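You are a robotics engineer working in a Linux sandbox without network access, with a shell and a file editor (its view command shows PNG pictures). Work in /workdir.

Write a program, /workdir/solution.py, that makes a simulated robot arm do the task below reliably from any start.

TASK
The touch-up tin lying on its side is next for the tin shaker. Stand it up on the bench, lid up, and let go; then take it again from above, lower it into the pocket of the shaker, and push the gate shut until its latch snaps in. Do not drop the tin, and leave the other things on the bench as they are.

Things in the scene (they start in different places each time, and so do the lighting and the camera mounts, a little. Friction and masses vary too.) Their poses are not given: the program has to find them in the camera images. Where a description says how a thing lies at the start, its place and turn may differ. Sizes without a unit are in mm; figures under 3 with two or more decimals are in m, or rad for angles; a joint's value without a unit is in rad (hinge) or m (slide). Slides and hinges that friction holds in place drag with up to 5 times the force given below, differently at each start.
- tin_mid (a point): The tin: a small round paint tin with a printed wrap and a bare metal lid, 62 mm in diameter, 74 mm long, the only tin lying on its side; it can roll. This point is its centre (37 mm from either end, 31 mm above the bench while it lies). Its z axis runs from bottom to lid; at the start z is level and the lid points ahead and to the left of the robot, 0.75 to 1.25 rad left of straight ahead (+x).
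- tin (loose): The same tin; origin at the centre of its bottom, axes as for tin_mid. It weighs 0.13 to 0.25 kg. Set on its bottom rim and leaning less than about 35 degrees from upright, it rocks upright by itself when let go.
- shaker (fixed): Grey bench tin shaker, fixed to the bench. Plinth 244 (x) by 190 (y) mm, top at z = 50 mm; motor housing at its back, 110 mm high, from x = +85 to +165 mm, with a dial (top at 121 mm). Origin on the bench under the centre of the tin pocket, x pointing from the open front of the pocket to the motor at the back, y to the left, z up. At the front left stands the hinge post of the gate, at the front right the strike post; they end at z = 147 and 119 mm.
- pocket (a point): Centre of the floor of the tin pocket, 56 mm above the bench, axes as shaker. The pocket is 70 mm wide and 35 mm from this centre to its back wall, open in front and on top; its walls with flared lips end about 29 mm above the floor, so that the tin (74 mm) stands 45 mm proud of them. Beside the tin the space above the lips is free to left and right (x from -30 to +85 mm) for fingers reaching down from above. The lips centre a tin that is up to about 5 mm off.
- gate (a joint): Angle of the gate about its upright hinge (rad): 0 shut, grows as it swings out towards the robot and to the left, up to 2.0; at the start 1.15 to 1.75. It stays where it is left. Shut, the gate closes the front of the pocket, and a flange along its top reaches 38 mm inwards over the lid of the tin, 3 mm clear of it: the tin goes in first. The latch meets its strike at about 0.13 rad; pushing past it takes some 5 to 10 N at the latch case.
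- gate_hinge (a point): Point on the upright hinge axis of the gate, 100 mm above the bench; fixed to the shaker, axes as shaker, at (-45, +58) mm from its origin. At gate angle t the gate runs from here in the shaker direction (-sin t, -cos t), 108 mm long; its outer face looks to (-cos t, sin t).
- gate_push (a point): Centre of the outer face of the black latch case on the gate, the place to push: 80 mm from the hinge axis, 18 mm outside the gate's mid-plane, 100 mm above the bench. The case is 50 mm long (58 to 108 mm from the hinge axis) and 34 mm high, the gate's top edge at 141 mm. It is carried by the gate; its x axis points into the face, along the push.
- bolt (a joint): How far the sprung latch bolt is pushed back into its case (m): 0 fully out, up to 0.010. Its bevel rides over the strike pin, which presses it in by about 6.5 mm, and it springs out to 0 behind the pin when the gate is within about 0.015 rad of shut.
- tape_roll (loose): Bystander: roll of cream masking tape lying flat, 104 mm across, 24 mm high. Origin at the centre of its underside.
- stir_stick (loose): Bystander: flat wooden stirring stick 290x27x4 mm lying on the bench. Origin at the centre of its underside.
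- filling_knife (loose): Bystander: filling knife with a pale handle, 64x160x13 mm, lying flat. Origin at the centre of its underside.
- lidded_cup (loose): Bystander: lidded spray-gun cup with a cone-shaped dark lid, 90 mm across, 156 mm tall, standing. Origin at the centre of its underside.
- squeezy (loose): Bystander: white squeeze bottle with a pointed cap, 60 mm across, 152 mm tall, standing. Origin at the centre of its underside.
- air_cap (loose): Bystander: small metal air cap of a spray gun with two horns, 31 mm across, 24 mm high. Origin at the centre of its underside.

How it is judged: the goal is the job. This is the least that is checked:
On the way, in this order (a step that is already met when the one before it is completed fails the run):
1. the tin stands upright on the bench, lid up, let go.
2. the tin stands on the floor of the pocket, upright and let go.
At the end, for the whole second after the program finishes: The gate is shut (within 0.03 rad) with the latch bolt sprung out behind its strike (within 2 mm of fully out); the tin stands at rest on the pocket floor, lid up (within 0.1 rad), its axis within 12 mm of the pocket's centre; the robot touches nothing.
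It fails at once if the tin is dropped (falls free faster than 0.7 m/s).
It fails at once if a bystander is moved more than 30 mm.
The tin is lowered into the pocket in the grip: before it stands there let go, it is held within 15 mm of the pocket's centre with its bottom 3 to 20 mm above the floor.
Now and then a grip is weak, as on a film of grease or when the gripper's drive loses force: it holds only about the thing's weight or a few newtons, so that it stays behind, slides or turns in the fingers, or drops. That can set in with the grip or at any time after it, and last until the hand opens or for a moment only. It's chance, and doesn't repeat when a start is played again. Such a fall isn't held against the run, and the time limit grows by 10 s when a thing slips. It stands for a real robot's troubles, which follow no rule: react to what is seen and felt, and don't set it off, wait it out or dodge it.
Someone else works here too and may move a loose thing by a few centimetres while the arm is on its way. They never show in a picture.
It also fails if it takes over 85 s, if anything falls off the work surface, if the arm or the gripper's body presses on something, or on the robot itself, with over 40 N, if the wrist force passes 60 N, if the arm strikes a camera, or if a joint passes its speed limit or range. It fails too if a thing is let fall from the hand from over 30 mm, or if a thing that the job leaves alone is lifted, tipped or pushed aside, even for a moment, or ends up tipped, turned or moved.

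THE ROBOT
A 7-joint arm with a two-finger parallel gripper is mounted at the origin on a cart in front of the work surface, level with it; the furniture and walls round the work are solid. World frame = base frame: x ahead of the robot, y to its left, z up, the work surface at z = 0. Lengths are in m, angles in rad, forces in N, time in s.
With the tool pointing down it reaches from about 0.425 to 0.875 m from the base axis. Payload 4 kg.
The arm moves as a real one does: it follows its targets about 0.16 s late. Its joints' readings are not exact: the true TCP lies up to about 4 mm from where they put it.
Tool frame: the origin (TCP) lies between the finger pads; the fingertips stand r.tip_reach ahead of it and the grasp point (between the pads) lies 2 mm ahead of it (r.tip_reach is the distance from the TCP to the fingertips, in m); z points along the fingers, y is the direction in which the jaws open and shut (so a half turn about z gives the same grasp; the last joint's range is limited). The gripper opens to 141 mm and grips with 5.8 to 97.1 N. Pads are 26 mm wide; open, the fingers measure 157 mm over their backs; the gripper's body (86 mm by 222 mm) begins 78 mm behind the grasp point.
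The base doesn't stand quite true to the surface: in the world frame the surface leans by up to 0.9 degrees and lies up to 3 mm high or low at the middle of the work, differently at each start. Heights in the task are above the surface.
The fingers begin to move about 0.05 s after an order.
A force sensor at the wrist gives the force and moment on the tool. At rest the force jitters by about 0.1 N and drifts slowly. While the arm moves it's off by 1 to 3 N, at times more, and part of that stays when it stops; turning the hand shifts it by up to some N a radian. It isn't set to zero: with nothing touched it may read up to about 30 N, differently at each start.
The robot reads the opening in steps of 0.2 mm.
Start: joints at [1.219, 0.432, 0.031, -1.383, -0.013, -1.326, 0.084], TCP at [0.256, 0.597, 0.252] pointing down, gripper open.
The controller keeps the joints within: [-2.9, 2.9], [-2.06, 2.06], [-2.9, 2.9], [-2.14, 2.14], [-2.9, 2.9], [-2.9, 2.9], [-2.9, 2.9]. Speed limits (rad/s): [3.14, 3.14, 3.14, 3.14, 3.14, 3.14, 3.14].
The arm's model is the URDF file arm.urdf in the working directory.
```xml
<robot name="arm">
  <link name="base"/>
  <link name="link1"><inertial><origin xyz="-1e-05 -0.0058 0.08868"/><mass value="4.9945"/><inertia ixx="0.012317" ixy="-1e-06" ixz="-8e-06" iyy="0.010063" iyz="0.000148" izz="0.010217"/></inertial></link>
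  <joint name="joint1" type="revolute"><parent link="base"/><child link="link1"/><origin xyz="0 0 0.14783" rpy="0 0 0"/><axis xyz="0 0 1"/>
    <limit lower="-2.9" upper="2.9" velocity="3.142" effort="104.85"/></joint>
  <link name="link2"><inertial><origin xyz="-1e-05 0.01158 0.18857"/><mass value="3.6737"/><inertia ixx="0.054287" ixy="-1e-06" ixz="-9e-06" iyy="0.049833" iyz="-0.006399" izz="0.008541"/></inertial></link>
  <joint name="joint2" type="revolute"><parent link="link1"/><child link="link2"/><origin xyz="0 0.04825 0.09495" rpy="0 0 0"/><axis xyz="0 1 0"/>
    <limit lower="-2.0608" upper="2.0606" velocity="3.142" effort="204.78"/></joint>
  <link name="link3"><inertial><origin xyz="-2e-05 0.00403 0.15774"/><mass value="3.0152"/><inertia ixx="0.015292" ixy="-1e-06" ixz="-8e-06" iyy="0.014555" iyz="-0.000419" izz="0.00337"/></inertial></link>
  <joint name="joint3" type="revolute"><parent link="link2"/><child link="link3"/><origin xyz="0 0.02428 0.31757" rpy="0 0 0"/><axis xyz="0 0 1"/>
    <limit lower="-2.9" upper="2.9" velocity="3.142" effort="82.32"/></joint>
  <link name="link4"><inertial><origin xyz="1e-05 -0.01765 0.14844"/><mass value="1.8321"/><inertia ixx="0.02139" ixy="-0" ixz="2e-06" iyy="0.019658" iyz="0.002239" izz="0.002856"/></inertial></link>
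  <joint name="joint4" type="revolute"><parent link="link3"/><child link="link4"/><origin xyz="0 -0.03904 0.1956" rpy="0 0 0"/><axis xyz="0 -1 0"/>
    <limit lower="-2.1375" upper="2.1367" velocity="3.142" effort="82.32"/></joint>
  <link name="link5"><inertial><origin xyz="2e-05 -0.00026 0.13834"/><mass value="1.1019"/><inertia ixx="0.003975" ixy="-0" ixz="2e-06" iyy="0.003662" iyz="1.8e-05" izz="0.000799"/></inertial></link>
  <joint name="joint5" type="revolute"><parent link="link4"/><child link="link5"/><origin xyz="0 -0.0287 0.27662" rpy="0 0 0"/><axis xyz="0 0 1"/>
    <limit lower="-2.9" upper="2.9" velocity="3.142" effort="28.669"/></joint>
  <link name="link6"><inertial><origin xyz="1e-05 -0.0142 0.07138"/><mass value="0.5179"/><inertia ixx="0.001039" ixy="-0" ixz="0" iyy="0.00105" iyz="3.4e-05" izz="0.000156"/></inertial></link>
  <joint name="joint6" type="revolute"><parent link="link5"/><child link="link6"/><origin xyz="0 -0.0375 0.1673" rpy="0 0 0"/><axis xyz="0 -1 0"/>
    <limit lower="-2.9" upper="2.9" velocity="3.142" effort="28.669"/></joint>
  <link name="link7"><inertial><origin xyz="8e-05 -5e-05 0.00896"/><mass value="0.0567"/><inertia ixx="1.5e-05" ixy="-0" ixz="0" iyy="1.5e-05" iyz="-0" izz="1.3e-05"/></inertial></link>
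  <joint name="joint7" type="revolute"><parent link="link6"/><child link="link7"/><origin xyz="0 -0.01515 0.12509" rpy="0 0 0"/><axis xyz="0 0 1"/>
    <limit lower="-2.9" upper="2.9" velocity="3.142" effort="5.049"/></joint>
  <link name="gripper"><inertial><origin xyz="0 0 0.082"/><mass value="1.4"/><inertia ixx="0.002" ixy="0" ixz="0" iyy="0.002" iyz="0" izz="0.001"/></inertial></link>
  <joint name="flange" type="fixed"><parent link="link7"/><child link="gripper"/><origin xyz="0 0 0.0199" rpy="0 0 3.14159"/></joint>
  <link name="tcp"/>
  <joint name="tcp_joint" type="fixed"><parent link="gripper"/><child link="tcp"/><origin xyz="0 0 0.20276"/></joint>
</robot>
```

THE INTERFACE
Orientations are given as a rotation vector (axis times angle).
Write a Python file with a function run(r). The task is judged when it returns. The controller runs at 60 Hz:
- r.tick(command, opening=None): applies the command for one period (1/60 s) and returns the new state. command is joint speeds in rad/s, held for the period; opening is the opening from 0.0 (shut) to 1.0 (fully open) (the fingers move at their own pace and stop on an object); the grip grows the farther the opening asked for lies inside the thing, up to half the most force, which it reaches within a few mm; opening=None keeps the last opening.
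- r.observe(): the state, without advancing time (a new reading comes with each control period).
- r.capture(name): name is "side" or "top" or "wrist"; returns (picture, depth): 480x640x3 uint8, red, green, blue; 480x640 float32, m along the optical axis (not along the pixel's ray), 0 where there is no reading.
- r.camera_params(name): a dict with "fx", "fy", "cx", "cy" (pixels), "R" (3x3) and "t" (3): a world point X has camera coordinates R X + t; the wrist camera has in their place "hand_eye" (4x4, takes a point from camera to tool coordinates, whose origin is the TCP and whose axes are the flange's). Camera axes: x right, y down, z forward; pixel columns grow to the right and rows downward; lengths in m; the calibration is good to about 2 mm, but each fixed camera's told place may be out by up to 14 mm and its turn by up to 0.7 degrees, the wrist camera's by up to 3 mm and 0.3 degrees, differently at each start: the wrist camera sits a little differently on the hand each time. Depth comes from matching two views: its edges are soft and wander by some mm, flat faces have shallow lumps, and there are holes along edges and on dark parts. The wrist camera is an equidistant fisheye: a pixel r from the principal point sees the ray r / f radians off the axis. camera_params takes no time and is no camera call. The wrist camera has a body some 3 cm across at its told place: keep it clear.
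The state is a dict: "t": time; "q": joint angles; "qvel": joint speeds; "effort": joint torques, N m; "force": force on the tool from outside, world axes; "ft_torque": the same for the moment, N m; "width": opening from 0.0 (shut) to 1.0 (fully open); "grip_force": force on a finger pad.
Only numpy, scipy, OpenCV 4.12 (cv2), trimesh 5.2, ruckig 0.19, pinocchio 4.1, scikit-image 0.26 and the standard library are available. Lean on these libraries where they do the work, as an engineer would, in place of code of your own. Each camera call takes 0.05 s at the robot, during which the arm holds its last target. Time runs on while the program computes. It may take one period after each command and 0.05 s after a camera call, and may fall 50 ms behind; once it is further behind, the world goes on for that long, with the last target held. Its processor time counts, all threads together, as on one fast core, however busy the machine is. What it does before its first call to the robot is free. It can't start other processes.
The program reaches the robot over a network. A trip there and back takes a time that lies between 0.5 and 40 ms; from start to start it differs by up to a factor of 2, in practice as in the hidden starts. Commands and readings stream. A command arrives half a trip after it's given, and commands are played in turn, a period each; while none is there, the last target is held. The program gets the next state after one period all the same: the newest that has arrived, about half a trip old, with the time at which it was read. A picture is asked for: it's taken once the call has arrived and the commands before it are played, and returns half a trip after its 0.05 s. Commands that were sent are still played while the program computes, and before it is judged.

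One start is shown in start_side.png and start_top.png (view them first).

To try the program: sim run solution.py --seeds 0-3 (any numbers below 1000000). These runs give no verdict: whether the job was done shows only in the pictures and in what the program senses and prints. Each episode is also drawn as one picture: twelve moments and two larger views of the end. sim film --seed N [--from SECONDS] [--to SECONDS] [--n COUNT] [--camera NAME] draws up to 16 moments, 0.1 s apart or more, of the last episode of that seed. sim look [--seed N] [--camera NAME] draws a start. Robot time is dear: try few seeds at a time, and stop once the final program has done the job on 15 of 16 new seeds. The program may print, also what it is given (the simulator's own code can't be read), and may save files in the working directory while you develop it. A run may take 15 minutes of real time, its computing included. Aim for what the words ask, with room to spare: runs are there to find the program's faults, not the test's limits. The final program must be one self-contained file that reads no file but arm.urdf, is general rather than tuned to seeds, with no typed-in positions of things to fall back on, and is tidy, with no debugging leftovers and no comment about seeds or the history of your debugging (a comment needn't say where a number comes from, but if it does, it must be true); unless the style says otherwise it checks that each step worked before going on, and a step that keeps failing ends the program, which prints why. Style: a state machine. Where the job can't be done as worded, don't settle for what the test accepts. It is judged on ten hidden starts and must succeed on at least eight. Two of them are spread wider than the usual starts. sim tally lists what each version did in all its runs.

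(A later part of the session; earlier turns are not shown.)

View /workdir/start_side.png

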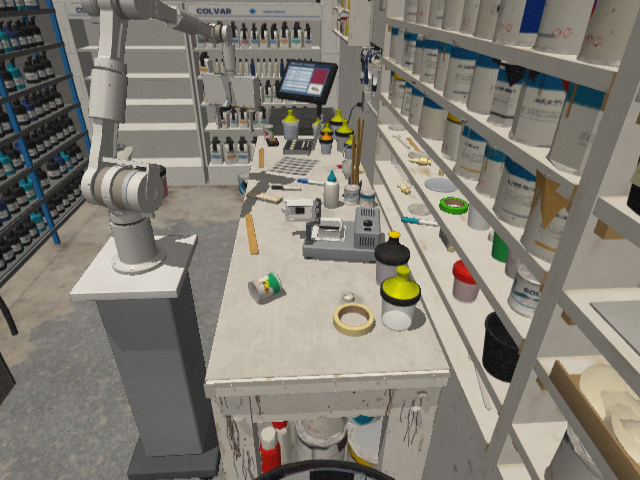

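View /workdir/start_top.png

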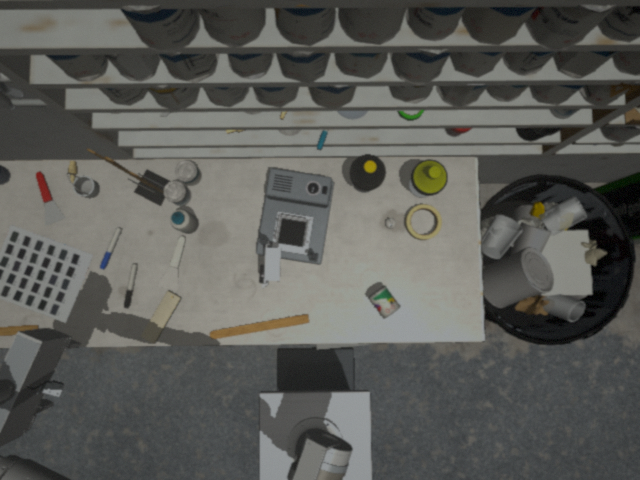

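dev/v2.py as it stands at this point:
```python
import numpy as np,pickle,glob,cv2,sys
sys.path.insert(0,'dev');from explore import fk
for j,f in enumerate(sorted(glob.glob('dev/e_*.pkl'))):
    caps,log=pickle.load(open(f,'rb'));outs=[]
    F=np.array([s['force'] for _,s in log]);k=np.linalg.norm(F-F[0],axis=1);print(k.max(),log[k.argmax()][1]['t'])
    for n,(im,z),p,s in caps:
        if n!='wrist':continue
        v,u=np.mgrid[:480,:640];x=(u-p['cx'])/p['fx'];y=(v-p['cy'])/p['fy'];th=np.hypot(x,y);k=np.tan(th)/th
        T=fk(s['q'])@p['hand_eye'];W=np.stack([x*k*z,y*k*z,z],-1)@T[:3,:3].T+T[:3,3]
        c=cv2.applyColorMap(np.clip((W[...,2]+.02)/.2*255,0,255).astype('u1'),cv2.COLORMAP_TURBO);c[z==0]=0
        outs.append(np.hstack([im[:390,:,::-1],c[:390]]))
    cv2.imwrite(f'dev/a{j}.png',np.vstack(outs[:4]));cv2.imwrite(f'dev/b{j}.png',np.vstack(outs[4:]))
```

```bash
cd /workdir; cat > solution.py <<'E'
"""Stand the touch-up tin up, load it into the shaker and latch the gate.

The top camera gives a rough layout; everything that is touched is then measured
with the wrist camera by fitting shape models to its depth. The job is run by the
state machine in class Job.

Places are given in the bench frame (the world frame, levelled to the bench).
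A hand pose is (x, y, z, yaw, pitch): the jaws always close along a level line,
pitch 0 points straight down, and positive pitch leans the hand to its camera side.
"""
from collections import Counter
from dataclasses import dataclass
from enum import Enum, auto

import cv2
import numpy as np
import pinocchio as pin
from ruckig import InputParameter, Ruckig, Trajectory
from scipy import ndimage
from scipy.interpolate import CubicSpline
from scipy.optimize import least_squares
from scipy.spatial.transform import Rotation

DT = 1 / 60
UP = np.array([0.0, 0.0, 1.0])

# Arm and hand
JOINT_RANGE = np.array([2.8, 2.0, 2.8, 2.1, 2.8, 2.1, 2.85])
FULL_OPENING = 0.141
PAD_HALF_WIDTH = 0.013
FAST, CARRY, NEAR, CREEP = 0.40, 0.25, 0.12, 0.010      # speeds
BUMP_FORCE = 18.0
TOUCH_FORCE = 4.5
FIRM_GRIP = 20.0
TRAVEL_HEIGHT = 0.20
STANDOFF = 0.085

# Tin
TIN_RADIUS, TIN_HALF = 0.031, 0.037
WRAP_RADIUS = 0.0302                # the wrap lies a little inside the rims
START_LID_HEADING = 1.0
TOP_GRIP_OFFSET = 0.021             # TCP above the tin's centre: fingertips clear the pocket's lips
MAX_PITCH = 1.25

# Shaker, in its own frame; boxes are (low corner, high corner)
POCKET_FLOOR, POCKET_LIPS = 0.056, 0.085
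SHAKER_BOXES = np.array([
    [(-75, -95, -20), (169, 95, 50)],       # plinth
    [(85, -88, 0), (165, 88, 110)],         # motor housing
    [(-53, -50, 0), (53, 50, 53)],          # cradle plate
    [(-35, -35, 0), (35, 35, 56)],          # pocket floor
    [(-32, 35, 0), (37, 42, 83)],           # pocket walls
    [(-32, -42, 0), (37, -35, 83)],
    [(35, -37, 0), (42, 37, 83)],
]) / 1000
FITTING_BOXES = np.array([
    [(-56, 48, 0), (-33, 82, 147)],         # hinge post
    [(-68, -78, 0), (-46, -54, 119)],       # strike post
    [(108, -55, 0), (142, -21, 121)],       # dial
]) / 1000
HINGE = np.array([-0.045, 0.058, 0.0])
# Gate, in its own frame: from the hinge, x along the push, y back along the gate
FLANGE_BOX = np.array([[(-3, -108, 133), (38, -13, 141)]]) / 1000
GATE_BOXES = np.array([[(-18, -120, 60), (6, 0, 141)], *FLANGE_BOX * 1000]) / 1000
PUSH_RADIUS, PUSH_FACE, PUSH_HEIGHT = 0.080, 0.018, 0.104
GATE_STOP_FORCE = 20.0
GATE_SHUT = 0.03


class StepFailed(Exception):
    """A step did not have the effect it should have had."""


class GripLost(StepFailed):
    """The fingers no longer hold the tin firmly."""


# ---------------------------------------------------------------- geometry

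def transform(rotation, origin):
    matrix = np.eye(4)
    matrix[:3, :3], matrix[:3, 3] = rotation, origin
    return matrix


def apply(matrix, points):
    return points @ matrix[:3, :3].T + matrix[:3, 3]


def into(frame, points):
    return (points - frame[:3, 3]) @ frame[:3, :3]


def yaw_frame(x, y, z, yaw):
    return transform(pin.rpy.rpyToMatrix(0.0, 0.0, yaw), (x, y, z))


def hand_frame(pose):
    return transform(pin.rpy.rpyToMatrix(np.pi, pose[4], pose[3]), pose[:3])


def heading(yaw):
    return np.array([np.cos(yaw), np.sin(yaw), 0.0])


def azimuth(point):
    return np.arctan2(point[1], point[0])


def wrist_yaw(yaw, point):
    """The same direction as yaw, counted so that the last joint is nearest its middle."""
    return azimuth(point) + (yaw - azimuth(point) + np.pi) % (2 * np.pi) - np.pi


def shifted(pose, offset):
    return np.r_[pose[:3] + offset, pose[3:]]


def at_height(pose, z):
    return np.r_[pose[:2], z, pose[3:]]


def backed_off(pose, distance):
    return shifted(pose, -distance * hand_frame(pose)[:3, 2])


def solid_distance(excess):
    """Signed distance to a solid, from the excess over its half size along each axis."""
    return np.linalg.norm(np.maximum(excess, 0), axis=-1) + np.minimum(excess.max(axis=-1), 0)


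def box_distance(points, boxes):
    return np.min([solid_distance(abs(points - (low + high) / 2) - (high - low) / 2)
                   for low, high in boxes], axis=0)


def lattice(low, high, step):
    axes = [np.linspace(a, b, int(np.ceil((b - a) / step)) + 1) for a, b in zip(low, high)]
    return np.stack(np.meshgrid(*axes), -1).reshape(-1, 3)


def thinned(points, count):
    return points[::max(1, len(points) // count)]


def fit_plane(points):
    """Coefficients (a, b, c) of the dominant plane z = a x + b y + c near z = 0."""
    points = thinned(points[abs(points[:, 2]) < 0.04], 4000)
    if len(points) < 500:
        return None
    design = np.c_[points[:, :2], np.ones(len(points))]
    plane = np.array([0.0, 0.0, np.median(points[:, 2])])
    for band in (0.012, 0.008, 0.004, 0.003, 0.002):
        near = abs(points[:, 2] - design @ plane) < band
        plane = np.linalg.lstsq(design[near], points[near, 2], rcond=None)[0]
    return plane


def levelled(points, plane):
    return np.c_[points[:, :2], points[:, 2] - points[:, :2] @ plane[:2] - plane[2]]


@dataclass
class Tin:
    centre: np.ndarray
    axis: np.ndarray        # from bottom to lid

    def moved(self, matrix):
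        return Tin(apply(matrix, self.centre), matrix[:3, :3] @ self.axis)

    def distance(self, points):
        offset = points - self.centre
        along = offset @ self.axis
        radial = np.linalg.norm(offset - along[:, None] * self.axis, axis=1)
        return solid_distance(np.c_[radial - WRAP_RADIUS, abs(along) - TIN_HALF])

    def outline(self):
        """Points on the two rims and round the middle."""
        u, v = np.linalg.svd(self.axis[None])[2][1:]
        turn = np.linspace(0, 2 * np.pi, 16, endpoint=False)[:, None]
        ring = TIN_RADIUS * (np.cos(turn) * u + np.sin(turn) * v)
        return np.vstack([self.centre + ring + s * TIN_HALF * self.axis for s in (-1, 0, 1)])

    @property
    def lean(self):
        return np.arccos(np.clip(self.axis[2], -1, 1))

    @property
    def lowest(self):
        return self.centre[2] - TIN_HALF * abs(self.axis[2]) - TIN_RADIUS * np.sin(self.lean)

    def lean_towards(self, yaw):
        return np.arctan2(self.axis @ heading(yaw), self.axis[2])


@dataclass
class Shaker:
    place: np.ndarray       # x, y, z, yaw
    gate: float = 0.0

    @property
    def frame(self):
        return yaw_frame(*self.place)

    @property
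    def yaw(self):
        return self.place[3]

    def point(self, x, y, z):
        return apply(self.frame, np.array([x, y, z]))

    def gate_frame(self, angle):
        return self.frame @ yaw_frame(*HINGE, -angle)

    def distance(self, points):
        fixed = box_distance(into(self.frame, points), np.vstack([SHAKER_BOXES, FITTING_BOXES]))
        return np.minimum(fixed, box_distance(into(self.gate_frame(self.gate), points), GATE_BOXES))


# ---------------------------------------------------------------- perception

@dataclass
class View:
    """The usable pixels of one wrist picture, without the hand itself."""
    points: np.ndarray
    colours: np.ndarray
    mask: np.ndarray        # where in the picture they come from
    hand: np.ndarray        # frame of the hand


class WristCamera:
    STRIDE = 2

    def __init__(self, r):
        self.r = r
        params = r.camera_params("wrist")
        self.hand_eye, self.focal = np.asarray(params["hand_eye"]), params["fx"]
        rows, cols = np.mgrid[0:480:self.STRIDE, 0:640:self.STRIDE]
        x, y = (cols - params["cx"]) / params["fx"], (rows - params["cy"]) / params["fy"]
        angle = np.maximum(np.hypot(x, y), 1e-9)
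        self.rays = np.dstack([x * np.tan(angle) / angle, y * np.tan(angle) / angle, np.ones_like(x)])

    def view(self, hand, jaw_gap):
        picture, depth = self.r.capture("wrist")
        depth = cv2.medianBlur(depth, 5)
        step = cv2.morphologyEx(depth, cv2.MORPH_GRADIENT, np.ones((3, 3), np.uint8))
        sound = (depth > 0) & (depth < 0.8) & (step < 16 * depth / self.focal)
        picture, depth, sound = (a[::self.STRIDE, ::self.STRIDE] for a in (picture, depth, sound))
        local = apply(self.hand_eye, self.rays * depth[..., None])
        x, y, z = abs(local[..., 0]), abs(local[..., 1]) - jaw_gap / 2, local[..., 2]
        body = (z < -0.056) & (x < 0.05) & (y < 0.13)
        fingers = (z < 0.019) & (x < 0.018) & (y > -0.003) & (y < 0.04)
        mask = sound & ~ndimage.binary_dilation((body | fingers) & (depth > 0), iterations=2)
        return View(apply(hand, local[mask]), picture[mask], mask, hand)


def top_view(r):
    """Points and colours of the work area from the top camera, levelled to the bench."""
    picture, depth = r.capture("top")
    params = r.camera_params("top")
    rows, cols = np.nonzero(depth > 0)
    rays = np.c_[(cols - params["cx"]) / params["fx"], (rows - params["cy"]) / params["fy"], np.ones(len(rows))]
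    points = (rays * depth[rows, cols, None] - params["t"]) @ np.asarray(params["R"])
    inside = HeightMap.covers(points)
    plane = fit_plane(points[inside])
    if plane is None:
        raise StepFailed("the top camera does not show the bench")
    return levelled(points[inside], plane), picture[rows, cols][inside]


def is_green(colours):
    """The green of the wrap's print, which runs round the lid end."""
    red, green, blue = colours.T.astype(float)
    return (green > 1.6 * red + 5) & (green > 1.15 * blue)


def fit_tin(points, guess):
    """The tin that fits the points best near a guess, and the share of points on it."""
    u, v = np.linalg.svd(guess.axis[None])[2][1:]

    def model(p):
        axis = guess.axis + p[3] * u + p[4] * v
        return Tin(guess.centre + p[:3], axis / np.linalg.norm(axis))

    p = np.zeros(5)
    scale = np.array([1, 1, 1, 30, 30])
    for tolerance in (0.005, 0.001):
        p = least_squares(lambda p: np.r_[model(p).distance(points), 0.05 * p / scale], p, x_scale=scale,
                          loss="cauchy", f_scale=tolerance, max_nfev=15, ftol=1e-4).x
    tin = model(p)
    return tin, np.mean(abs(tin.distance(points)) < 0.002)


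def match_tin(points, colours, prior):
    """The tin that a cluster of points shows, or None. The print tells lid from bottom;
    where too little of it shows, the lid is the end nearer to the prior's lid."""
    sample = thinned(points, 500)
    centre = np.r_[sample[:, :2].mean(axis=0), np.percentile(sample[:, 2], 95) - 0.034]
    best, best_share = None, 0.7
    for axis in (prior.axis, UP, *(heading(k * np.pi / 4) for k in range(4))):
        tin, share = fit_tin(sample, Tin(centre, axis))
        if share > best_share:
            best, best_share = tin, share
        if share > 0.92:
            break
    if best is None:
        return None
    best, _ = fit_tin(thinned(points, 2000), best)
    along = (points[is_green(colours)] - best.centre) @ best.axis
    if len(along) > 0.02 * len(points) and abs(along.mean()) > 0.008:
        sign = np.sign(along.mean())
    else:
        sign = 1.0 if best.axis @ prior.axis > 0 else -1.0
    return Tin(best.centre, sign * best.axis)


def find_tin(view, shaker, prior, reach):
    """The tin in a wrist view within reach of where it was last known, or None."""
    loose = (view.points[:, 2] > 0.009) & (np.linalg.norm(view.points - prior.centre, axis=1) < reach + 0.05)
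    loose[loose] = shaker.distance(view.points[loose]) > 0.005
    for floor in (0.009, 0.030):    # the higher cut parts the tin from low things that it touches
        image = np.zeros_like(view.mask)
        image[view.mask] = loose & (view.points[:, 2] > floor)
        labels = ndimage.label(image)[0][view.mask]
        clusters = []
        for label in np.nonzero(np.bincount(labels)[1:] > 150)[0] + 1:
            member = labels == label
            points = view.points[member]
            span = np.ptp(points, axis=0).max()
            away = np.linalg.norm(points.mean(axis=0) - prior.centre)
            recognised = away < 0.10 or is_green(view.colours[member]).mean() > 0.02
            if 0.045 < span < 0.11 and points[:, 2].max() > 0.05 and recognised:
                clusters.append((away, member))
        for _, member in sorted(clusters, key=lambda cluster: cluster[0]):
            tin = match_tin(view.points[member], view.colours[member], prior)
            if tin is not None:
                return tin
    return None


def fit_shaker(view, guess):
    """The shaker's place in a wrist view, refined from a guess."""
    place = guess.place
    for margin, tolerance, count in ((0.03, 0.006, 1500), (0.015, 0.001, 6000)):
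        local = into(yaw_frame(*place), view.points)
        near = (local[:, 2] > 0.015) & (local[:, 2] < 0.116) & (box_distance(local, SHAKER_BOXES[:2]) < 0.04)
        near[near] = box_distance(local[near], SHAKER_BOXES) < margin
        points = thinned(view.points[near], count)
        if len(points) < count / 2:
            raise StepFailed("the shaker is not in view")
        fit = least_squares(lambda p: box_distance(into(yaw_frame(*p), points), SHAKER_BOXES), place,
                            x_scale=[1, 1, 1, 10], loss="cauchy", f_scale=tolerance, max_nfev=15, ftol=1e-4)
        place = fit.x
    if np.mean(abs(fit.fun) < 0.002) < 0.75:
        raise StepFailed("what is in view does not fit the shaker")
    return Shaker(place, guess.gate)


def fit_gate(view, shaker):
    """The gate's angle, from the flat top of its flange."""
    local = into(shaker.frame, view.points)
    radius = np.linalg.norm((local - HINGE)[:, :2], axis=1)
    points = thinned(view.points[(abs(local[:, 2] - 0.141) < 0.003) & (radius > 0.03) & (radius < 0.12)], 600)
    if len(points) < 80:
        raise StepFailed("the gate is not in view")

    def misfit(angle):
        return box_distance(into(shaker.gate_frame(angle), points), FLANGE_BOX)

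    angle = min(np.arange(-0.1, 2.1, 0.04), key=lambda a: np.minimum(misfit(a), 0.01).sum())
    points = points[misfit(angle) < 0.005]
    for _ in range(2):      # centre the model between the flange's two long edges
        local = into(shaker.gate_frame(angle), points)
        local = local[local[:, 1] < -0.04]
        if len(local) < 40:
            raise StepFailed("too little of the gate is in view")
        middle = np.percentile(local[:, 0], [3, 97]).mean()
        angle += (middle - FLANGE_BOX[0, :, 0].mean()) / local[:, 1].mean()
    return angle


class HeightMap:
    """Heights of the things on the bench, without the tin."""
    LOW, HIGH, CELL = np.array([0.2, -0.8]), np.array([1.0, 0.8]), 0.004
    SHAPE = tuple(np.round((HIGH - LOW) / CELL).astype(int))
    NO_BENCH = -1.0

    def __init__(self, points):
        self.height = cv2.morphologyEx(self.raster(points), cv2.MORPH_CLOSE, np.ones((3, 3), np.uint8))
        self.height[abs(self.height) < 0.014] = 0      # noise of the far camera
        self.grown = {}

    @classmethod
    def covers(cls, points):
        return np.all((points[:, :2] > cls.LOW) & (points[:, :2] < cls.HIGH), axis=1)

    @classmethod
    def cells(cls, points):
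        index = np.clip(((points[:, :2] - cls.LOW) / cls.CELL).astype(int), 0, np.array(cls.SHAPE) - 1)
        return index[:, 0], index[:, 1]

    @classmethod
    def places(cls, rows, cols):
        return cls.LOW + (np.stack([rows, cols], -1) + 0.5) * cls.CELL

    @classmethod
    def raster(cls, points):
        points = points[cls.covers(points) & (points[:, 2] > -0.03)]
        height = np.full(cls.SHAPE, cls.NO_BENCH, np.float32)
        np.maximum.at(height, cls.cells(points), points[:, 2].astype(np.float32))
        return height

    def update(self, points):
        plane = fit_plane(points[self.covers(points)])
        if plane is not None and np.hypot(*plane[:2]) < 0.02:
            points = levelled(points, plane)
        seen = self.raster(points)
        self.height = np.where(seen > self.NO_BENCH, seen, self.height)
        self.grown = {}

    def clear(self, points, sideways, above):
        """Whether all points keep the given distances from everything."""
        if sideways not in self.grown:
            size = 2 * round(sideways / self.CELL) + 1
            disc = cv2.getStructuringElement(cv2.MORPH_ELLIPSE, (size, size))
            self.grown[sideways] = np.maximum(cv2.dilate(self.height, disc), 0)
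        return bool(np.all(points[:, 2] > self.grown[sideways][self.cells(points)] + above))

    def free_spots(self, near):
        """Places on the bare bench in easy reach, those with most room close to near first."""
        taken = ndimage.binary_opening((self.height > 0.0028) | (self.height < -0.01), np.ones((3, 3)))
        room = ndimage.distance_transform_edt(~taken)[::5, ::5] * self.CELL
        spots = self.places(*(5 * np.indices(room.shape)))
        radius = np.linalg.norm(spots, axis=-1)
        good = (room > TIN_RADIUS + 0.02) & (radius > 0.46) & (radius < 0.70)
        cost = np.linalg.norm(spots - near[:2], axis=-1) - 3 * np.minimum(room, 0.10)
        return spots[good][np.argsort(cost[good])]


def spot_shaker(height):
    """Rough place of the shaker in the top camera's height map."""
    half = 48
    grid = (np.indices((2 * half + 1,) * 2).reshape(2, -1).T - half) * HeightMap.CELL
    image = np.pad(np.clip(height, 0, 0.13), half)
    best = (np.inf, None)
    for yaw in np.arange(-1.0, 1.01, 0.05):
        local = into(yaw_frame(0, 0, 0, yaw), np.c_[grid, np.zeros(len(grid))])[:, :2] + (0.045, 0)
        model = np.max([np.all((local > low[:2]) & (local < high[:2]), axis=1) * high[2]
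                        for low, high in SHAKER_BOXES], axis=0).reshape(2 * half + 1, -1).astype(np.float32)
        weight = cv2.dilate((model > 0).astype(np.float32), np.ones((11, 11), np.uint8))
        error = cv2.matchTemplate(image, model, cv2.TM_SQDIFF, mask=weight) / weight.sum()
        cell = np.unravel_index(error.argmin(), error.shape)
        if error[cell] < best[0]:
            best = (error[cell], np.r_[HeightMap.places(*cell) - 0.045 * heading(yaw)[:2], 0, yaw])
    if best[0] > 0.035 ** 2:
        raise StepFailed("the top camera does not show the shaker")
    return Shaker(best[1])


def spot_tin(height, points, colours):
    """Rough place of the lying tin: a blob of its size and height, with its print if any has."""
    labels, count = ndimage.label(height > 0.033)
    green = np.bincount(labels[HeightMap.cells(points[is_green(colours)])], minlength=count + 1)
    best = (np.inf, None)
    for label, cells in ndimage.value_indices(labels, ignore_value=0).items():
        area = len(cells[0]) * HeightMap.CELL ** 2 / (4 * TIN_RADIUS * TIN_HALF)
        top = np.percentile(height[cells], 85) / (2 * TIN_RADIUS)
        cost = abs(area - 1) + 4 * abs(top - 1) + 0.7 * (green[label] < 8)
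        if cost < best[0]:
            best = (cost, HeightMap.places(*cells).mean(axis=0))
    if best[0] > 1.6:
        raise StepFailed("the top camera does not show a lying tin")
    return Tin(np.r_[best[1], TIN_RADIUS], heading(START_LID_HEADING))


# ---------------------------------------------------------------- motion

@dataclass
class Leg:
    """A stretch of motion: evenly spaced hand poses and their joint angles."""
    poses: np.ndarray
    joints: np.ndarray


class Arm:
    def __init__(self, r, model):
        self.r, self.model, self.data = r, model, model.createData()
        self.tcp = model.getFrameId("tcp")
        self.bench = np.eye(4)          # the bench frame in the world
        self.state = r.observe()
        self.q = np.array(self.state["q"])
        hand = self.frame(self.q)
        self.pose = np.r_[hand[:3, 3], wrist_yaw(azimuth(hand[:3, 0]), hand[:3, 3]), 0.0]
        self.opening = FULL_OPENING
        self.holding = False
        self.force = np.array(self.state["force"])      # smoothed

    @property
    def jaw_gap(self):
        return self.state["width"] * FULL_OPENING

    @property
    def tin_between_jaws(self):
        return self.jaw_gap > 2 * TIN_RADIUS - 0.007

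    def frame(self, q):
        pin.framesForwardKinematics(self.model, self.data, q)
        return np.linalg.solve(self.bench, self.data.oMf[self.tcp].homogeneous)

    def skeleton(self):
        """Points along the links."""
        hand = self.frame(self.q)[:3, 3]
        corners = [joint.translation.copy() for joint in self.data.oMi] + [hand]
        return np.vstack([np.linspace(a, b, 4) for a, b in zip(corners, corners[1:])])

    def solve(self, pose, q):
        """Joint angles near q for a pose, keeping the elbow up; None if out of reach."""
        goal = self.bench @ hand_frame(pose)
        spare = np.zeros(7)
        for _ in range(20):
            jacobian = pin.computeFrameJacobian(self.model, self.data, q, self.tcp, pin.LOCAL_WORLD_ALIGNED)
            now = pin.updateFramePlacement(self.model, self.data, self.tcp)
            error = np.r_[goal[:3, 3] - now.translation, pin.log3(goal[:3, :3] @ now.rotation.T)]
            if np.linalg.norm(error) < 2e-5:
                return q if np.all(abs(q) < JOINT_RANGE) else None
            spare[2] = -0.05 * q[2]
            q = q + spare + jacobian.T @ np.linalg.solve(jacobian @ jacobian.T + 1e-5 * np.eye(6),
                                                         error - jacobian @ spare)
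        return None

    def leg(self, poses, q):
        """The leg through the poses, the first of which is at q; None if it can't be followed."""
        joints = [q]
        for pose in poses[1:]:
            joints.append(self.solve(pose, joints[-1]))
            if joints[-1] is None or abs(joints[-1] - joints[-2]).max() > 0.25:
                return None
        return Leg(poses, np.array(joints))

    @staticmethod
    def line(start, end):
        length = max(np.linalg.norm(end[:3] - start[:3]), 0.25 * abs(end[3:] - start[3:]).max())
        return np.linspace(start, end, 3 + int(length / 0.012))

    def plan(self, waypoints):
        """Straight legs from here through the waypoints; None if they can't be followed."""
        legs, pose, q = [], self.pose, self.q
        for waypoint in waypoints:
            legs.append(self.leg(self.line(pose, waypoint), q))
            if legs[-1] is None:
                return None
            pose, q = waypoint, legs[-1].joints[-1]
        return legs

    def tick(self, speeds):
        self.state = self.r.tick(speeds, self.opening / FULL_OPENING)
        self.force += 0.35 * (self.state["force"] - self.force)

    def wait(self, seconds):
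        for _ in range(round(seconds / DT)):
            self.tick(np.zeros(7))

    def nudge(self, change):
        ticks = max(4, int(np.ceil(abs(change).max() / DT)))
        for _ in range(ticks):
            self.tick(change / (ticks * DT))

    def follow(self, leg, speed, felt=lambda force: False):
        """Runs a leg. Returns True if it stopped early because felt(change of force) held."""
        steps = len(leg.poses) - 1
        change = np.diff(leg.poses, axis=0)
        length = steps * max(np.linalg.norm(change[:, :3], axis=1).max(), 0.28 * abs(change[:, 3:]).max(),
                             0.24 * abs(np.diff(leg.joints, axis=0)).max(), 1e-5)
        limits, timing = InputParameter(1), Trajectory(1)
        limits.current_position, limits.target_position = [0.0], [length]
        limits.max_velocity, limits.max_acceleration, limits.max_jerk = [speed], [0.9], [5.0]
        Ruckig(1).calculate(limits, timing)
        knots = np.linspace(0, length, steps + 1)
        joints, poses = CubicSpline(knots, leg.joints), CubicSpline(knots, leg.poses)
        rest = self.force.copy()
        for t in np.arange(DT, timing.duration + DT, DT):
            s = timing.at_time(min(t, timing.duration))[0][0]
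            q = joints(s)
            self.tick((q - self.q) / DT)
            self.q, self.pose = q, poses(s)
            if self.holding and not (self.tin_between_jaws and self.state["grip_force"] > FIRM_GRIP / 2):
                if not self.tin_between_jaws:
                    raise GripLost("the tin has left the fingers")
            touched = felt(self.force - rest)
            if touched or np.linalg.norm(self.force - rest) > BUMP_FORCE + 10 * (speed <= CREEP):
                # The target runs ahead of the arm: take it back to where the arm is.
                passed = np.linspace(max(0, s - 0.3 * speed - 0.003), s, 60)
                s = passed[np.linalg.norm(joints(passed) - self.state["q"], axis=1).argmin()]
                self.nudge(joints(s) - self.q)
                self.q, self.pose = joints(s), poses(s)
                if not touched:
                    raise StepFailed("the hand bumped into something")
                return True
        return False

    def move(self, pose, speed, felt=lambda force: False):
        legs = self.plan([pose])
        if legs is None:
            raise StepFailed("a pose is out of reach")
        return self.follow(legs[0], speed, felt)

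    def settle(self, exact=False):
        """Waits for the arm to stand still; if exact, also trims out its following error."""
        self.wait(0.25)
        for _ in range(30):
            if abs(self.state["qvel"]).max() < 0.02:
                break
            self.wait(DT)
        for _ in range(2 if exact else 0):
            if np.linalg.norm((self.frame(self.q) - self.frame(self.state["q"]))[:3, 3]) < 0.001:
                break
            self.nudge(self.q - self.state["q"])
            self.wait(0.3)

    def set_jaws(self, opening):
        """Moves the fingers and waits until they stop."""
        self.opening = opening
        self.wait(0.15)
        for _ in range(30):
            before = self.jaw_gap
            self.wait(0.05)
            if abs(self.jaw_gap - before) < 0.0005:
                break


def hand_outline(opening):
    """Points on the fingers, and on the hand's body, camera and wrist, in the tool frame."""
    finger = lattice((-PAD_HALF_WIDTH, 0, -0.05), (PAD_HALF_WIDTH, 0.01, 0.014), 0.013)
    finger[:, 1] = opening / 2 + finger[:, 1] * np.interp(finger[:, 2], (-0.05, 0.014), (1.8, 0.8))
    bulk = np.vstack([lattice((-0.043, -0.111, -0.16), (0.043, 0.111, -0.076), 0.03),
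                      lattice((0.07, -0.015, -0.2), (0.1, 0.015, -0.167), 0.04),
                      lattice((-0.045, -0.045, -0.4), (0.045, 0.045, -0.2), 0.045)])
    return np.vstack([finger, finger * (1, -1, 1)]), bulk


# ---------------------------------------------------------------- the job

class State(Enum):
    SURVEY = auto()
    FIND_TIN = auto()
    GRASP = auto()
    STAND = auto()
    CARRY = auto()
    INSERT = auto()
    RELEASE = auto()
    RECOVER = auto()
    PUSH_GATE = auto()
    CHECK_GATE = auto()
    DONE = auto()


class Job:
    MAX_FAILURES = 4        # of any one state
    MAX_GRASPS = 8

    def __init__(self, r, model):
        self.r = r
        self.arm = Arm(r, model)
        self.camera = WristCamera(r)
        self.map = self.shaker = None
        self.tin = None             # as last seen, in the bench frame
        self.held = None            # as last seen in the grip, in the tool frame
        self.stood = False          # it has been seen standing on the bench
        self.lowered = False        # it has been lowered onto the pocket's floor in the grip
        self.gate_stopped = False   # the gate has been felt to reach its stop
        self.grasps = 0

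    def run(self):
        steps = {State.SURVEY: self.survey, State.FIND_TIN: self.find_tin, State.GRASP: self.grasp,
                 State.STAND: self.stand, State.CARRY: self.carry, State.INSERT: self.insert,
                 State.RELEASE: self.release, State.RECOVER: self.recover,
                 State.PUSH_GATE: self.push_gate, State.CHECK_GATE: self.check_gate}
        after_failure = {State.SURVEY: State.SURVEY, State.PUSH_GATE: State.CHECK_GATE,
                         State.CHECK_GATE: State.CHECK_GATE}
        state, failures = State.SURVEY, Counter()
        while state is not State.DONE:
            print(f"{self.arm.state['t']:5.1f} s  {state.name}")
            try:
                state = steps[state]()
            except StepFailed as why:
                print(f"         {state.name} failed: {why}")
                failures[state] += 1
                if failures[state] >= self.MAX_FAILURES:
                    print(f"Giving up: {state.name} keeps failing ({why}).")
                    return
                state = after_failure.get(state, State.RECOVER)
        print(f"{self.arm.state['t']:5.1f} s  Done: the tin is in the shaker and the gate is latched.")

    # ------------------------------------------------------------ looking

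    def look(self, exact=False):
        self.arm.settle(exact)
        return self.camera.view(self.arm.frame(self.arm.state["q"]), self.arm.jaw_gap)

    def note_surroundings(self, view):
        self.map.update(view.points[self.tin.distance(view.points) > 0.012])

    def look_at_tin(self, reach, exact=False):
        view = self.look(exact)
        tin = find_tin(view, self.shaker, self.tin, reach)
        if tin is None:
            raise StepFailed("the tin is not where it was expected")
        self.tin = tin
        self.note_surroundings(view)
        return view

    def look_in_hand(self, exact=False):
        """Measures how the tin sits in the grip; returns how far it has slid and turned there."""
        before = self.held
        self.tin = before.moved(hand_frame(self.arm.pose))
        view = self.look_at_tin(0.06, exact)
        self.held = self.tin.moved(np.linalg.inv(view.hand))
        if not self.arm.tin_between_jaws or np.linalg.norm(self.held.centre) > 0.06:
            raise GripLost("the tin has left the fingers")
        return (np.linalg.norm(self.held.centre - before.centre),
                np.arccos(np.clip(self.held.axis @ before.axis, -1, 1)))

    def look_at_shaker(self, back):
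        """Looks down on the shaker from a distance before the pocket."""
        self.travel(np.r_[self.shaker.point(-back, 0, TRAVEL_HEIGHT + 0.01), self.shaker.yaw, 0])
        return self.look()

    def tin_in_pocket(self):
        local = self.tin.moved(np.linalg.inv(self.shaker.frame))
        return (np.hypot(*local.centre[:2]) < 0.010 and self.tin.lean < 0.08
                and abs(local.centre[2] - TIN_HALF - POCKET_FLOOR) < 0.005)

    # ------------------------------------------------------------ moving

    def is_clear(self, poses, opening, held=None, margin=0.012):
        fingers, bulk = hand_outline(opening)
        if held is not None:
            fingers = np.vstack([fingers, held.outline()])
        frames = [hand_frame(pose) for pose in poses]
        return (self.map.clear(np.vstack([apply(f, fingers) for f in frames]), margin, 0.004)
                and self.map.clear(np.vstack([apply(f, bulk) for f in frames]), margin + 0.012, 0.012))

    def route(self, waypoints, opening, held=None):
        """Legs through the waypoints, or None if they are blocked or out of reach.
        Rising straight up from where the hand is counts as clear."""
        corners = [self.arm.pose, *waypoints]
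        for index, (start, end) in enumerate(zip(corners, corners[1:])):
            rising = index == 0 and np.allclose(at_height(start, end[2]), end) and end[2] >= start[2]
            if not rising and not self.is_clear(Arm.line(start, end), opening, held):
                return None
        return self.arm.plan(waypoints)

    def route_to(self, goal, heights, opening, held=None):
        """Legs to a goal: straight if that is clear, else across at the first height that is."""
        here = self.arm.pose
        options = [[goal]] + [[at_height(here, max(z, here[2])), at_height(goal, max(z, goal[2])), goal]
                              for z in heights]
        return next(filter(None, (self.route(waypoints, opening, held) for waypoints in options)), None)

    def drive(self, legs, speed):
        for leg in legs:
            self.arm.follow(leg, speed)

    def travel(self, goal):
        legs = self.route_to(goal, (TRAVEL_HEIGHT, 0.27, 0.35), max(self.arm.jaw_gap, self.arm.opening))
        if legs is None:
            raise StepFailed("there is no clear way for the hand")
        self.drive(legs, FAST)

    def rise(self):
        """Takes the empty hand up to travel height, outwards too if it is close to the base."""
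        pose = self.arm.pose
        if pose[2] < TRAVEL_HEIGHT - 0.005:
            self.arm.move(at_height(pose, TRAVEL_HEIGHT), FAST)

    def touch_down(self, gap):
        """Lowers the held tin by about gap. Returns whether it was felt to land."""
        start = self.arm.pose
        if gap > 0.008:
            if self.arm.move(shifted(start, -(gap - 0.006) * UP), 0.05, lambda force: force[2] > 2 * TOUCH_FORCE):
                return True
        self.arm.settle()
        return self.arm.move(shifted(start, -(gap + 0.008) * UP), CREEP, lambda force: force[2] > TOUCH_FORCE)

    # ------------------------------------------------------------ choosing grasps and places

    def ready_to_load(self):
        return self.stood and self.tin.lean < 0.15

    def grasp_options(self):
        """Hand poses that could take the tin as it is now, the best first."""
        tin = self.tin
        yaws = [self.shaker.yaw + turn for turn in (0, 0.5, -0.5, 1.0, -1.0, 1.57, -1.57)]
        if self.ready_to_load():
            return [np.r_[tin.centre + TOP_GRIP_OFFSET * UP, wrist_yaw(yaw, tin.centre), 0] for yaw in yaws]
        if np.sin(tin.lean) > 0.15:
            yaws = [azimuth(tin.axis), azimuth(-tin.axis)]
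        options = []
        for shift in (0.0, 0.014):
            for yaw in yaws:
                lean = tin.lean_towards(yaw)
                turn = lean if tin.lean < 2.2 else np.sign(lean) * (abs(lean) - np.pi / 2)
                for share in (0.42, 0.52, 0.32, 0.22, 0.65):
                    pose = np.r_[tin.centre, wrist_yaw(yaw, tin.centre), share * turn]
                    options.append(backed_off(pose, shift))
        return options

    def choose_grasp(self):
        """A clear, reachable grasp: the pose, the opening for it and the legs to its standoff."""
        for opening, margin in ((FULL_OPENING, 0.016), (0.10, 0.012), (0.08, 0.004)):
            for pose in self.grasp_options():
                standoff = backed_off(pose, STANDOFF)
                if not self.is_clear(Arm.line(standoff, pose), opening, margin=margin):
                    continue
                legs = self.route_to(standoff, (TRAVEL_HEIGHT, 0.27), opening)
                if legs and self.arm.leg(Arm.line(standoff, pose), legs[-1].joints[-1]):
                    return pose, opening, legs
        raise StepFailed("there is no clear grasp on the tin")

    def placing_pose(self, spot, height, yaw, pitch):
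        """The hand pose that puts the held tin over a spot, its lowest point at a height."""
        tin = self.held.moved(hand_frame(np.r_[0, 0, 0, yaw, pitch]))
        return np.r_[spot[:2] - tin.centre[:2], height - tin.lowest, yaw, pitch]

    def placing_pitches(self):
        """Pitches for setting the held tin down: upright if the hand can lean so far, else lying."""
        yaw, pitch = self.arm.pose[3:]
        upright = pitch - self.held.moved(hand_frame(self.arm.pose)).lean_towards(yaw)
        lying = min(upright + np.pi / 2, upright - np.pi / 2, key=abs)
        return [p for p in (upright, lying) if abs(p) < MAX_PITCH]

    def choose_place(self):
        """Legs that turn the held tin and bring it just above a free spot on the bench."""
        spots = self.map.free_spots(self.tin.centre)
        for pitch in self.placing_pitches():
            for spot in spots[:120:4]:
                for turn in (0, -0.5, 0.5, -1.0, 1.0):
                    yaw = self.arm.pose[3] + turn
                    over, down = (self.placing_pose(spot, height, yaw, pitch) for height in (0.025, 0))
                    away = Arm.line(down, backed_off(down, STANDOFF))
                    if not self.is_clear(away, 0.11, margin=0.016):
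                        continue
                    legs = self.route_to(over, (0.085, 0.13, 0.18, 0.24), 2 * TIN_RADIUS, self.held)
                    if legs and self.arm.leg(np.vstack([over, away]), legs[-1].joints[-1]):
                        return legs
        raise StepFailed("there is no free place to set the tin down")

    # ------------------------------------------------------------ states

    def survey(self):
        """Finds the layout from above, then measures the bench and the shaker from close by."""
        arm = self.arm
        if self.map is None:
            self.rough_layout()
        rough = self.shaker
        view = self.look_at_shaker(0.04)
        plane = fit_plane(view.points)
        if plane is None:
            raise StepFailed("the wrist camera does not show the bench")
        tilt = Rotation.align_vectors(np.r_[-plane[:2], 1], UP)[0].as_matrix()
        correction = transform(tilt, plane[2] * UP)
        arm.bench = arm.bench @ correction
        arm.pose = np.r_[arm.frame(arm.q)[:3, 3], arm.pose[3:]]
        view.points = into(correction, view.points)
        self.shaker = fit_shaker(view, rough)
        self.tin.centre[:2] += (self.shaker.place - rough.place)[:2]
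        self.note_surroundings(view)

        view = self.look_at_shaker(0.06)
        self.shaker.place = (self.shaker.place + fit_shaker(view, self.shaker).place) / 2
        self.shaker.gate = fit_gate(view, self.shaker)
        self.note_surroundings(view)
        return State.FIND_TIN

    def rough_layout(self):
        points, colours = top_view(self.r)
        other = np.ones(len(points), bool)
        for joint in self.arm.skeleton():
            other &= np.linalg.norm(points - joint, axis=1) > 0.16
        points, colours = points[other], colours[other]
        height = HeightMap(points).height
        self.shaker, self.tin = spot_shaker(height), spot_tin(height, points, colours)
        points[np.linalg.norm(points[:, :2] - self.tin.centre[:2], axis=1) < 0.06, 2] = 0
        self.map = HeightMap(points)

    def find_tin(self):
        """Looks at the free tin and decides what it needs next."""
        self.arm.opening = FULL_OPENING
        last = self.tin.centre
        nearest = last * max(1, 0.43 / np.hypot(*last[:2]))
        vantages = [(nearest, TRAVEL_HEIGHT, 0.15), (nearest, 0.36, 0.6),
                    (self.shaker.point(-0.12, 0, 0), 0.36, 0.8), (self.shaker.point(0, -0.2, 0), 0.36, 0.8)]
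        for place, height, reach in vantages:
            self.travel(np.r_[place[:2], height, self.shaker.yaw, 0])
            try:
                self.look_at_tin(reach)
                break
            except StepFailed:
                continue
        else:
            raise StepFailed("the tin is nowhere to be seen")
        if self.tin.lean < 0.1 and abs(self.tin.centre[2] - TIN_HALF) < 0.007:
            self.stood = True
        if self.lowered and self.tin_in_pocket():
            return State.PUSH_GATE
        return State.GRASP

    def grasp(self):
        """Takes the tin, looking again on the way in, and checks that it comes up with the hand."""
        arm = self.arm
        self.grasps += 1
        if self.grasps > self.MAX_GRASPS:
            raise StepFailed("the tin has been taken too often without getting further")
        self.lowered = False
        for _ in range(4):
            pose, arm.opening, legs = self.choose_grasp()
            self.drive(legs, FAST)
            planned = self.tin
            self.look_at_tin(0.12, exact=True)
            if np.linalg.norm(self.tin.centre - planned.centre) < 0.008 and self.tin.axis @ planned.axis > 0.99:
                break
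        else:
            raise StepFailed("the tin does not keep still")
        pose = min(self.grasp_options(), key=lambda option: np.linalg.norm(option - pose))
        if arm.move(pose, NEAR, lambda force: np.linalg.norm(force) > 2 * TOUCH_FORCE):
            raise StepFailed("the fingers touched something on the way in")
        planned = self.tin
        self.held = self.tin.moved(np.linalg.inv(hand_frame(pose)))
        self.look_at_tin(0.08)
        if np.linalg.norm(self.tin.centre - planned.centre) > 0.007:
            raise StepFailed("the tin has been moved")

        arm.set_jaws(2 * TIN_RADIUS - 0.016)
        arm.wait(0.1)
        if abs(arm.jaw_gap - 2 * TIN_RADIUS) > 0.005 or arm.state["grip_force"] < FIRM_GRIP:
            raise StepFailed("the fingers did not close firmly on the tin")
        arm.holding = True
        loading = self.ready_to_load()
        arm.move(shifted(arm.pose, 0.02 * UP), NEAR)
        slid, turned = self.look_in_hand()
        if slid > 0.008 or turned > 0.2:
            self.touch_down(max(0, self.tin.lowest - planned.lowest))
            arm.holding = False
            raise GripLost("the tin did not come up with the hand")
        return State.CARRY if loading else State.STAND

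    def stand(self):
        """Turns the held tin upright and sets it on a free spot of the bench."""
        self.drive(self.choose_place(), CARRY)
        slid, turned = self.look_in_hand()
        pitches = self.placing_pitches()
        if not pitches or abs(pitches[0] - self.arm.pose[4]) > 0.15:
            raise GripLost("the tin has turned in the fingers")
        self.arm.move(self.placing_pose(self.tin.centre, 0.008, self.arm.pose[3], pitches[0]), NEAR)
        if not self.touch_down(0.008):
            self.look_in_hand()
            if self.tin.lowest > 0.005:
                raise StepFailed("the tin did not reach the bench")
        return State.RELEASE

    def carry(self):
        """Brings the tin over the pocket, from the side and as low as is clear."""
        shaker, here = self.shaker, self.arm.pose
        side = into(shaker.frame, here[:3])[1]
        pitch = self.placing_pitches()[0]
        for height in POCKET_LIPS + np.array([0.018, 0.05, 0.09]):
            over = self.placing_pose(shaker.place, shaker.place[2] + height, shaker.yaw, pitch)
            beside = shifted(over, shaker.frame[:3, 1] * np.clip(side, -0.15, 0.15))
            legs = (self.route([beside, over], 2 * TIN_RADIUS, self.held)
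                    or self.route([at_height(here, max(here[2], over[2])), beside, over], 2 * TIN_RADIUS, self.held))
            if legs:
                break
        else:
            raise StepFailed("there is no clear way to the pocket")
        self.drive(legs[:-1], CARRY)
        slid, turned = self.look_in_hand()
        if slid > 0.005 or turned > 0.1:
            raise GripLost("the tin is slipping in the fingers")
        self.drive(legs[-1:], CARRY)
        return State.INSERT

    def insert(self):
        """Centres the tin as it sits in the grip and lowers it until the pocket's floor bears it."""
        arm, shaker = self.arm, self.shaker
        self.look_in_hand()
        if self.tin.lean > 0.25:
            raise GripLost("the tin has turned in the fingers")
        floor = shaker.place[2] + POCKET_FLOOR
        gap = POCKET_LIPS - POCKET_FLOOR + 0.006
        above = self.placing_pose(shaker.place, floor + gap, shaker.yaw, self.placing_pitches()[0])
        arm.move(above, NEAR)
        arm.settle(exact=True)
        self.touch_down(gap)
        self.look_in_hand()
        if not self.tin_in_pocket():
            arm.move(shifted(above, 0.012 * UP), NEAR)
            raise StepFailed("the tin did not go down to the pocket's floor")
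        self.lowered = True
        return State.RELEASE

    def release(self):
        """Lets go of the tin and backs away from it."""
        arm = self.arm
        arm.holding = False
        self.tin = self.held.moved(hand_frame(arm.pose))
        arm.set_jaws(0.095)
        arm.move(backed_off(arm.pose, STANDOFF), CARRY)
        self.rise()
        return State.FIND_TIN

    def recover(self):
        """After a failed step: goes on with a tin that is still held, else withdraws the hand."""
        arm = self.arm
        arm.settle()
        if arm.holding and arm.tin_between_jaws:
            self.look_in_hand()
            return State.STAND
        if arm.holding:
            self.tin = self.held.moved(hand_frame(arm.pose))
            arm.holding = False
        if arm.opening < 0.08:
            arm.set_jaws(0.08)
        if arm.pose[2] < TRAVEL_HEIGHT - 0.02:
            arm.move(backed_off(arm.pose, 0.06), CARRY)
            self.rise()
        return State.FIND_TIN

    def pushing_pose(self, angle, gap=0.0):
        """Shut fingers, edge on, a gap away from the latch case of the gate at an angle."""
        local = np.array([-(PUSH_FACE + PAD_HALF_WIDTH + gap), -PUSH_RADIUS, PUSH_HEIGHT])
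        return np.r_[apply(self.shaker.gate_frame(angle), local), self.shaker.yaw - min(angle, 1.5), 0]

    def push_gate(self):
        """Swings the gate round with shut fingers, then presses it past the latch to its stop."""
        arm = self.arm
        self.gate_stopped = False
        angle = self.shaker.gate
        slow = min(angle + 0.05, 0.22)
        start = self.pushing_pose(angle, 0.022)
        arm.opening = 0.0
        self.travel(at_height(start, TRAVEL_HEIGHT))
        arm.set_jaws(0.0)
        if not self.is_clear([start], 0.0, margin=0.008):
            raise StepFailed("there is no room for the fingers beside the gate")
        try:
            arm.move(start, NEAR)
            arm.move(self.pushing_pose(angle + 0.05), 0.06)
            self.swing_gate(angle + 0.05, slow, 0.11)
            arm.settle()
            self.gate_stopped = self.swing_gate(slow, -0.12, CREEP)
            arm.wait(0.2)
        finally:
            arm.move(shifted(arm.pose, -0.015 * heading(arm.pose[3])), NEAR)
            self.rise()
        return State.CHECK_GATE

    def swing_gate(self, start, end, speed):
        """Pushes along the gate's arc. Returns whether the gate was felt to stop the hand."""
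        poses = np.array([self.pushing_pose(a) for a in np.linspace(start, end, 3 + int((start - end) / 0.04))])
        leg = self.arm.leg(poses, self.arm.q)
        if leg is None:
            raise StepFailed("the gate's arc is out of reach")
        return self.arm.follow(leg, speed, lambda force: -force @ heading(self.arm.pose[3]) > GATE_STOP_FORCE)

    def check_gate(self):
        """With the hand clear, looks whether the gate has stayed shut."""
        self.arm.opening = FULL_OPENING
        view = self.look_at_shaker(0.06)
        self.shaker.place = (self.shaker.place + fit_shaker(view, self.shaker).place) / 2
        self.shaker.gate = fit_gate(view, self.shaker)
        print(f"         gate at {self.shaker.gate:.3f} rad")
        if self.gate_stopped and self.shaker.gate < GATE_SHUT + 0.02:
            return State.DONE
        return State.PUSH_GATE


def run(r):
    model = pin.buildModelFromUrdf("arm.urdf")
    Job(r, model).run()
E
cat > dev/rec.py <<'E'
import sys,pickle,time,traceback,importlib,numpy as np
import types
S=types.ModuleType('S');sys.modules['S']=S;exec(compile(open('/workdir/solution.py').read(),'solution.py','exec'),S.__dict__)
np.set_printoptions(precision=4,suppress=True,linewidth=200)
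class W:
    def __init__(s,r):s.r=r;s.caps=[];s.log=[];s.job=None
    def __getattr__(s,n):return getattr(s.r,n)
    def tick(s,c,o=None):
        st=s.r.tick(c,o);s.log.append((st,o,s.job.arm.pose.copy()));return st
    def capture(s,n):
        c=s.r.capture(n);j=s.job;s.caps.append(dict(n=n,c=c,p=s.r.camera_params(n),s=j.arm.state,bench=j.arm.bench.copy(),hand=j.arm.frame(j.arm.state['q']),shaker=j.shaker and (j.shaker.place.copy(),j.shaker.gate),prior=j.tin and (j.tin.centre.copy(),j.tin.axis.copy())));return c
def run(r,hook=None):
    w=W(r);m=S.pin.buildModelFromUrdf('arm.urdf');j=w.job=S.Job(w,m)
    ft=S.find_tin
    def f(v,*a):
        t=ft(v,*a)
        if t is not None:
            h=t.moved(np.linalg.inv(v.hand));w.caps[-1]['tin']=(t.centre,t.axis)
            print('          [%d] tin'%(len(w.caps)-1),t.centre,t.axis,'tool',h.centre,h.axis,'w %.1f g %.0f'%(j.arm.jaw_gap*1e3,j.arm.state['grip_force']))
        else:print('          [%d] no tin'%(len(w.caps)-1))
        return t
    S.find_tin=f
    fs=S.fit_shaker
    def g(v,gs):
        s=fs(v,gs);print('          shaker',gs.place,s.place,gs.gate);return s
    S.fit_shaker=g
    if hook:hook(S,w,j)
    try:j.run()
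    except Exception:print(traceback.format_exc())
    S.find_tin=ft;S.fit_shaker=fs
    n='/workdir/dev/r_%d.pkl'%(time.time()*1000%1e9);print(n)
    pickle.dump((w.caps,w.log,j.map and j.map.height),open(n,'wb'))
E
cat > dev/t1.py <<'E'
import sys,glob,pickle,time,numpy as np
sys.path.insert(0,'.');import solution as S
for f in sorted(glob.glob('dev/e_*.pkl')):
    caps,log=pickle.load(open(f,'rb'))
    class R:
        i=0
        def capture(s,n):return caps[s.i][1]
        def camera_params(s,n):return next(c[2] for c in caps if c[0]==n)
        def observe(s):return caps[0][3]
    r=R();j=S.Job(r,S.pin.buildModelFromUrdf('arm.urdf'));t=time.process_time();j.rough_layout();print(j.shaker,j.tin,time.process_time()-t)
    for i,c in enumerate(caps):
        if c[0]!='wrist':continue
        r.i=i;t=time.process_time();v=j.camera.view(j.arm.frame(c[3]['q']),c[3]['width']*.141);v.points=S.levelled(v.points,S.fit_plane(v.points))
        if i<8:
            j.shaker=S.fit_shaker(v,j.shaker)
            try:j.shaker.gate=S.fit_gate(v,j.shaker)
            except S.StepFailed as e:print(e)
            print(j.shaker,time.process_time()-t)
        else:print(S.find_tin(v,j.shaker,j.tin,.15),time.process_time()-t)
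E
OMP_NUM_THREADS=1 python dev/t1.py
```

```text
Shaker(place=array([ 0.63039894,  0.07713318,  0.        , -0.25      ]), gate=0.0) Tin(centre=array([ 0.4722583 , -0.24973432,  0.031     ]), axis=array([0.54030231, 0.84147098, 0.        ])) 0.555100282
Shaker(place=array([ 6.16997258e-01,  7.58516533e-02,  2.89951816e-04, -2.79635310e-01]), gate=np.float64(1.57116059350249)) 0.428602304
Shaker(place=array([ 6.19131527e-01,  7.44524573e-02,  4.07169297e-04, -2.60638821e-01]), gate=np.float64(1.580043227370249)) 0.23981739199999996
Shaker(place=array([ 6.18720855e-01,  7.46279345e-02,  3.23844923e-04, -2.47817648e-01]), gate=np.float64(1.62371764467265)) 0.15683658
Shaker(place=array([ 6.20883549e-01,  7.44785409e-02,  3.60787341e-04, -2.54642911e-01]), gate=np.float64(1.6242352266362712)) 0.12460997800000007
Tin(centre=array([ 0.46336524, -0.25310156,  0.03093416]), axis=array([0.63912907, 0.76908007, 0.00546696])) 0.03247244300000007
Tin(centre=array([ 0.46397284, -0.25486926,  0.03092087]), axis=array([ 0.64598322,  0.7633445 , -0.00329426])) 0.04005830500000007
Tin(centre=array([ 0.44292756, -0.24236594,  0.03094268]), axis=array([ 6.68540587e-01,  7.43675490e-01, -4.98185300e-04])) 0.03365212299999998
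Tin(centre=array([ 0.43991146, -0.24323971,  0.03093335]), axis=array([0.67131446, 0.74116178, 0.00401378])) 0.043132706999999826
Tin(centre=array([ 0.44224309, -0.23859694,  0.03075286]), axis=array([0.67065869, 0.7417652 , 0.00114519])) 0.033813612999999965
Shaker(place=array([ 0.581897  ,  0.12694012,  0.        , -0.2       ]), gate=0.0) Tin(centre=array([ 0.37344056, -0.20847552,  0.031     ]), axis=array([0.54030231, 0.84147098, 0.        ])) 0.5563851940000002
Shaker(place=array([ 5.89446290e-01,  1.13572380e-01, -3.45492249e-05, -1.89898821e-01]), gate=np.float64(1.5966040567360573)) 0.31028854000000017
Shaker(place=array([ 5.91144632e-01,  1.13614416e-01, -2.48463599e-06, -2.26165968e-01]), gate=np.float64(1.5249124243605505)) 0.23042263799999985
Shaker(place=array([ 5.89925397e-01,  1.13730275e-01, -1.77444798e-05, -2.20243764e-01]), gate=np.float64(1.5328856637252708)) 0.13399036099999995
Shaker(place=array([ 5.89148037e-01,  1.11498488e-01, -2.36010599e-05, -2.29699778e-01]), gate=np.float64(1.5453917618147508)) 0.1698267050000002
Tin(centre=array([ 0.3777739 , -0.22417667,  0.03061835]), axis=array([0.47307503, 0.88100559, 0.00540011])) 0.030169311999999948
Tin(centre=array([ 0.37909254, -0.22573541,  0.0305909 ]), axis=array([ 4.50476605e-01,  8.92788023e-01, -6.11619881e-04])) 0.0361979240000001
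Tin(centre=array([ 0.33414594, -0.2117946 ,  0.0307875 ]), axis=array([0.36469741, 0.93112415, 0.00189984])) 0.030051411999999722
Tin(centre=array([ 0.33443035, -0.21252412,  0.03054376]), axis=array([0.36621963, 0.93051629, 0.00475686])) 0.029392091000000065
Tin(centre=array([ 0.33595629, -0.2134039 ,  0.03066986]), axis=array([ 0.35807147,  0.93368947, -0.00296569])) 0.030442402000000257
```

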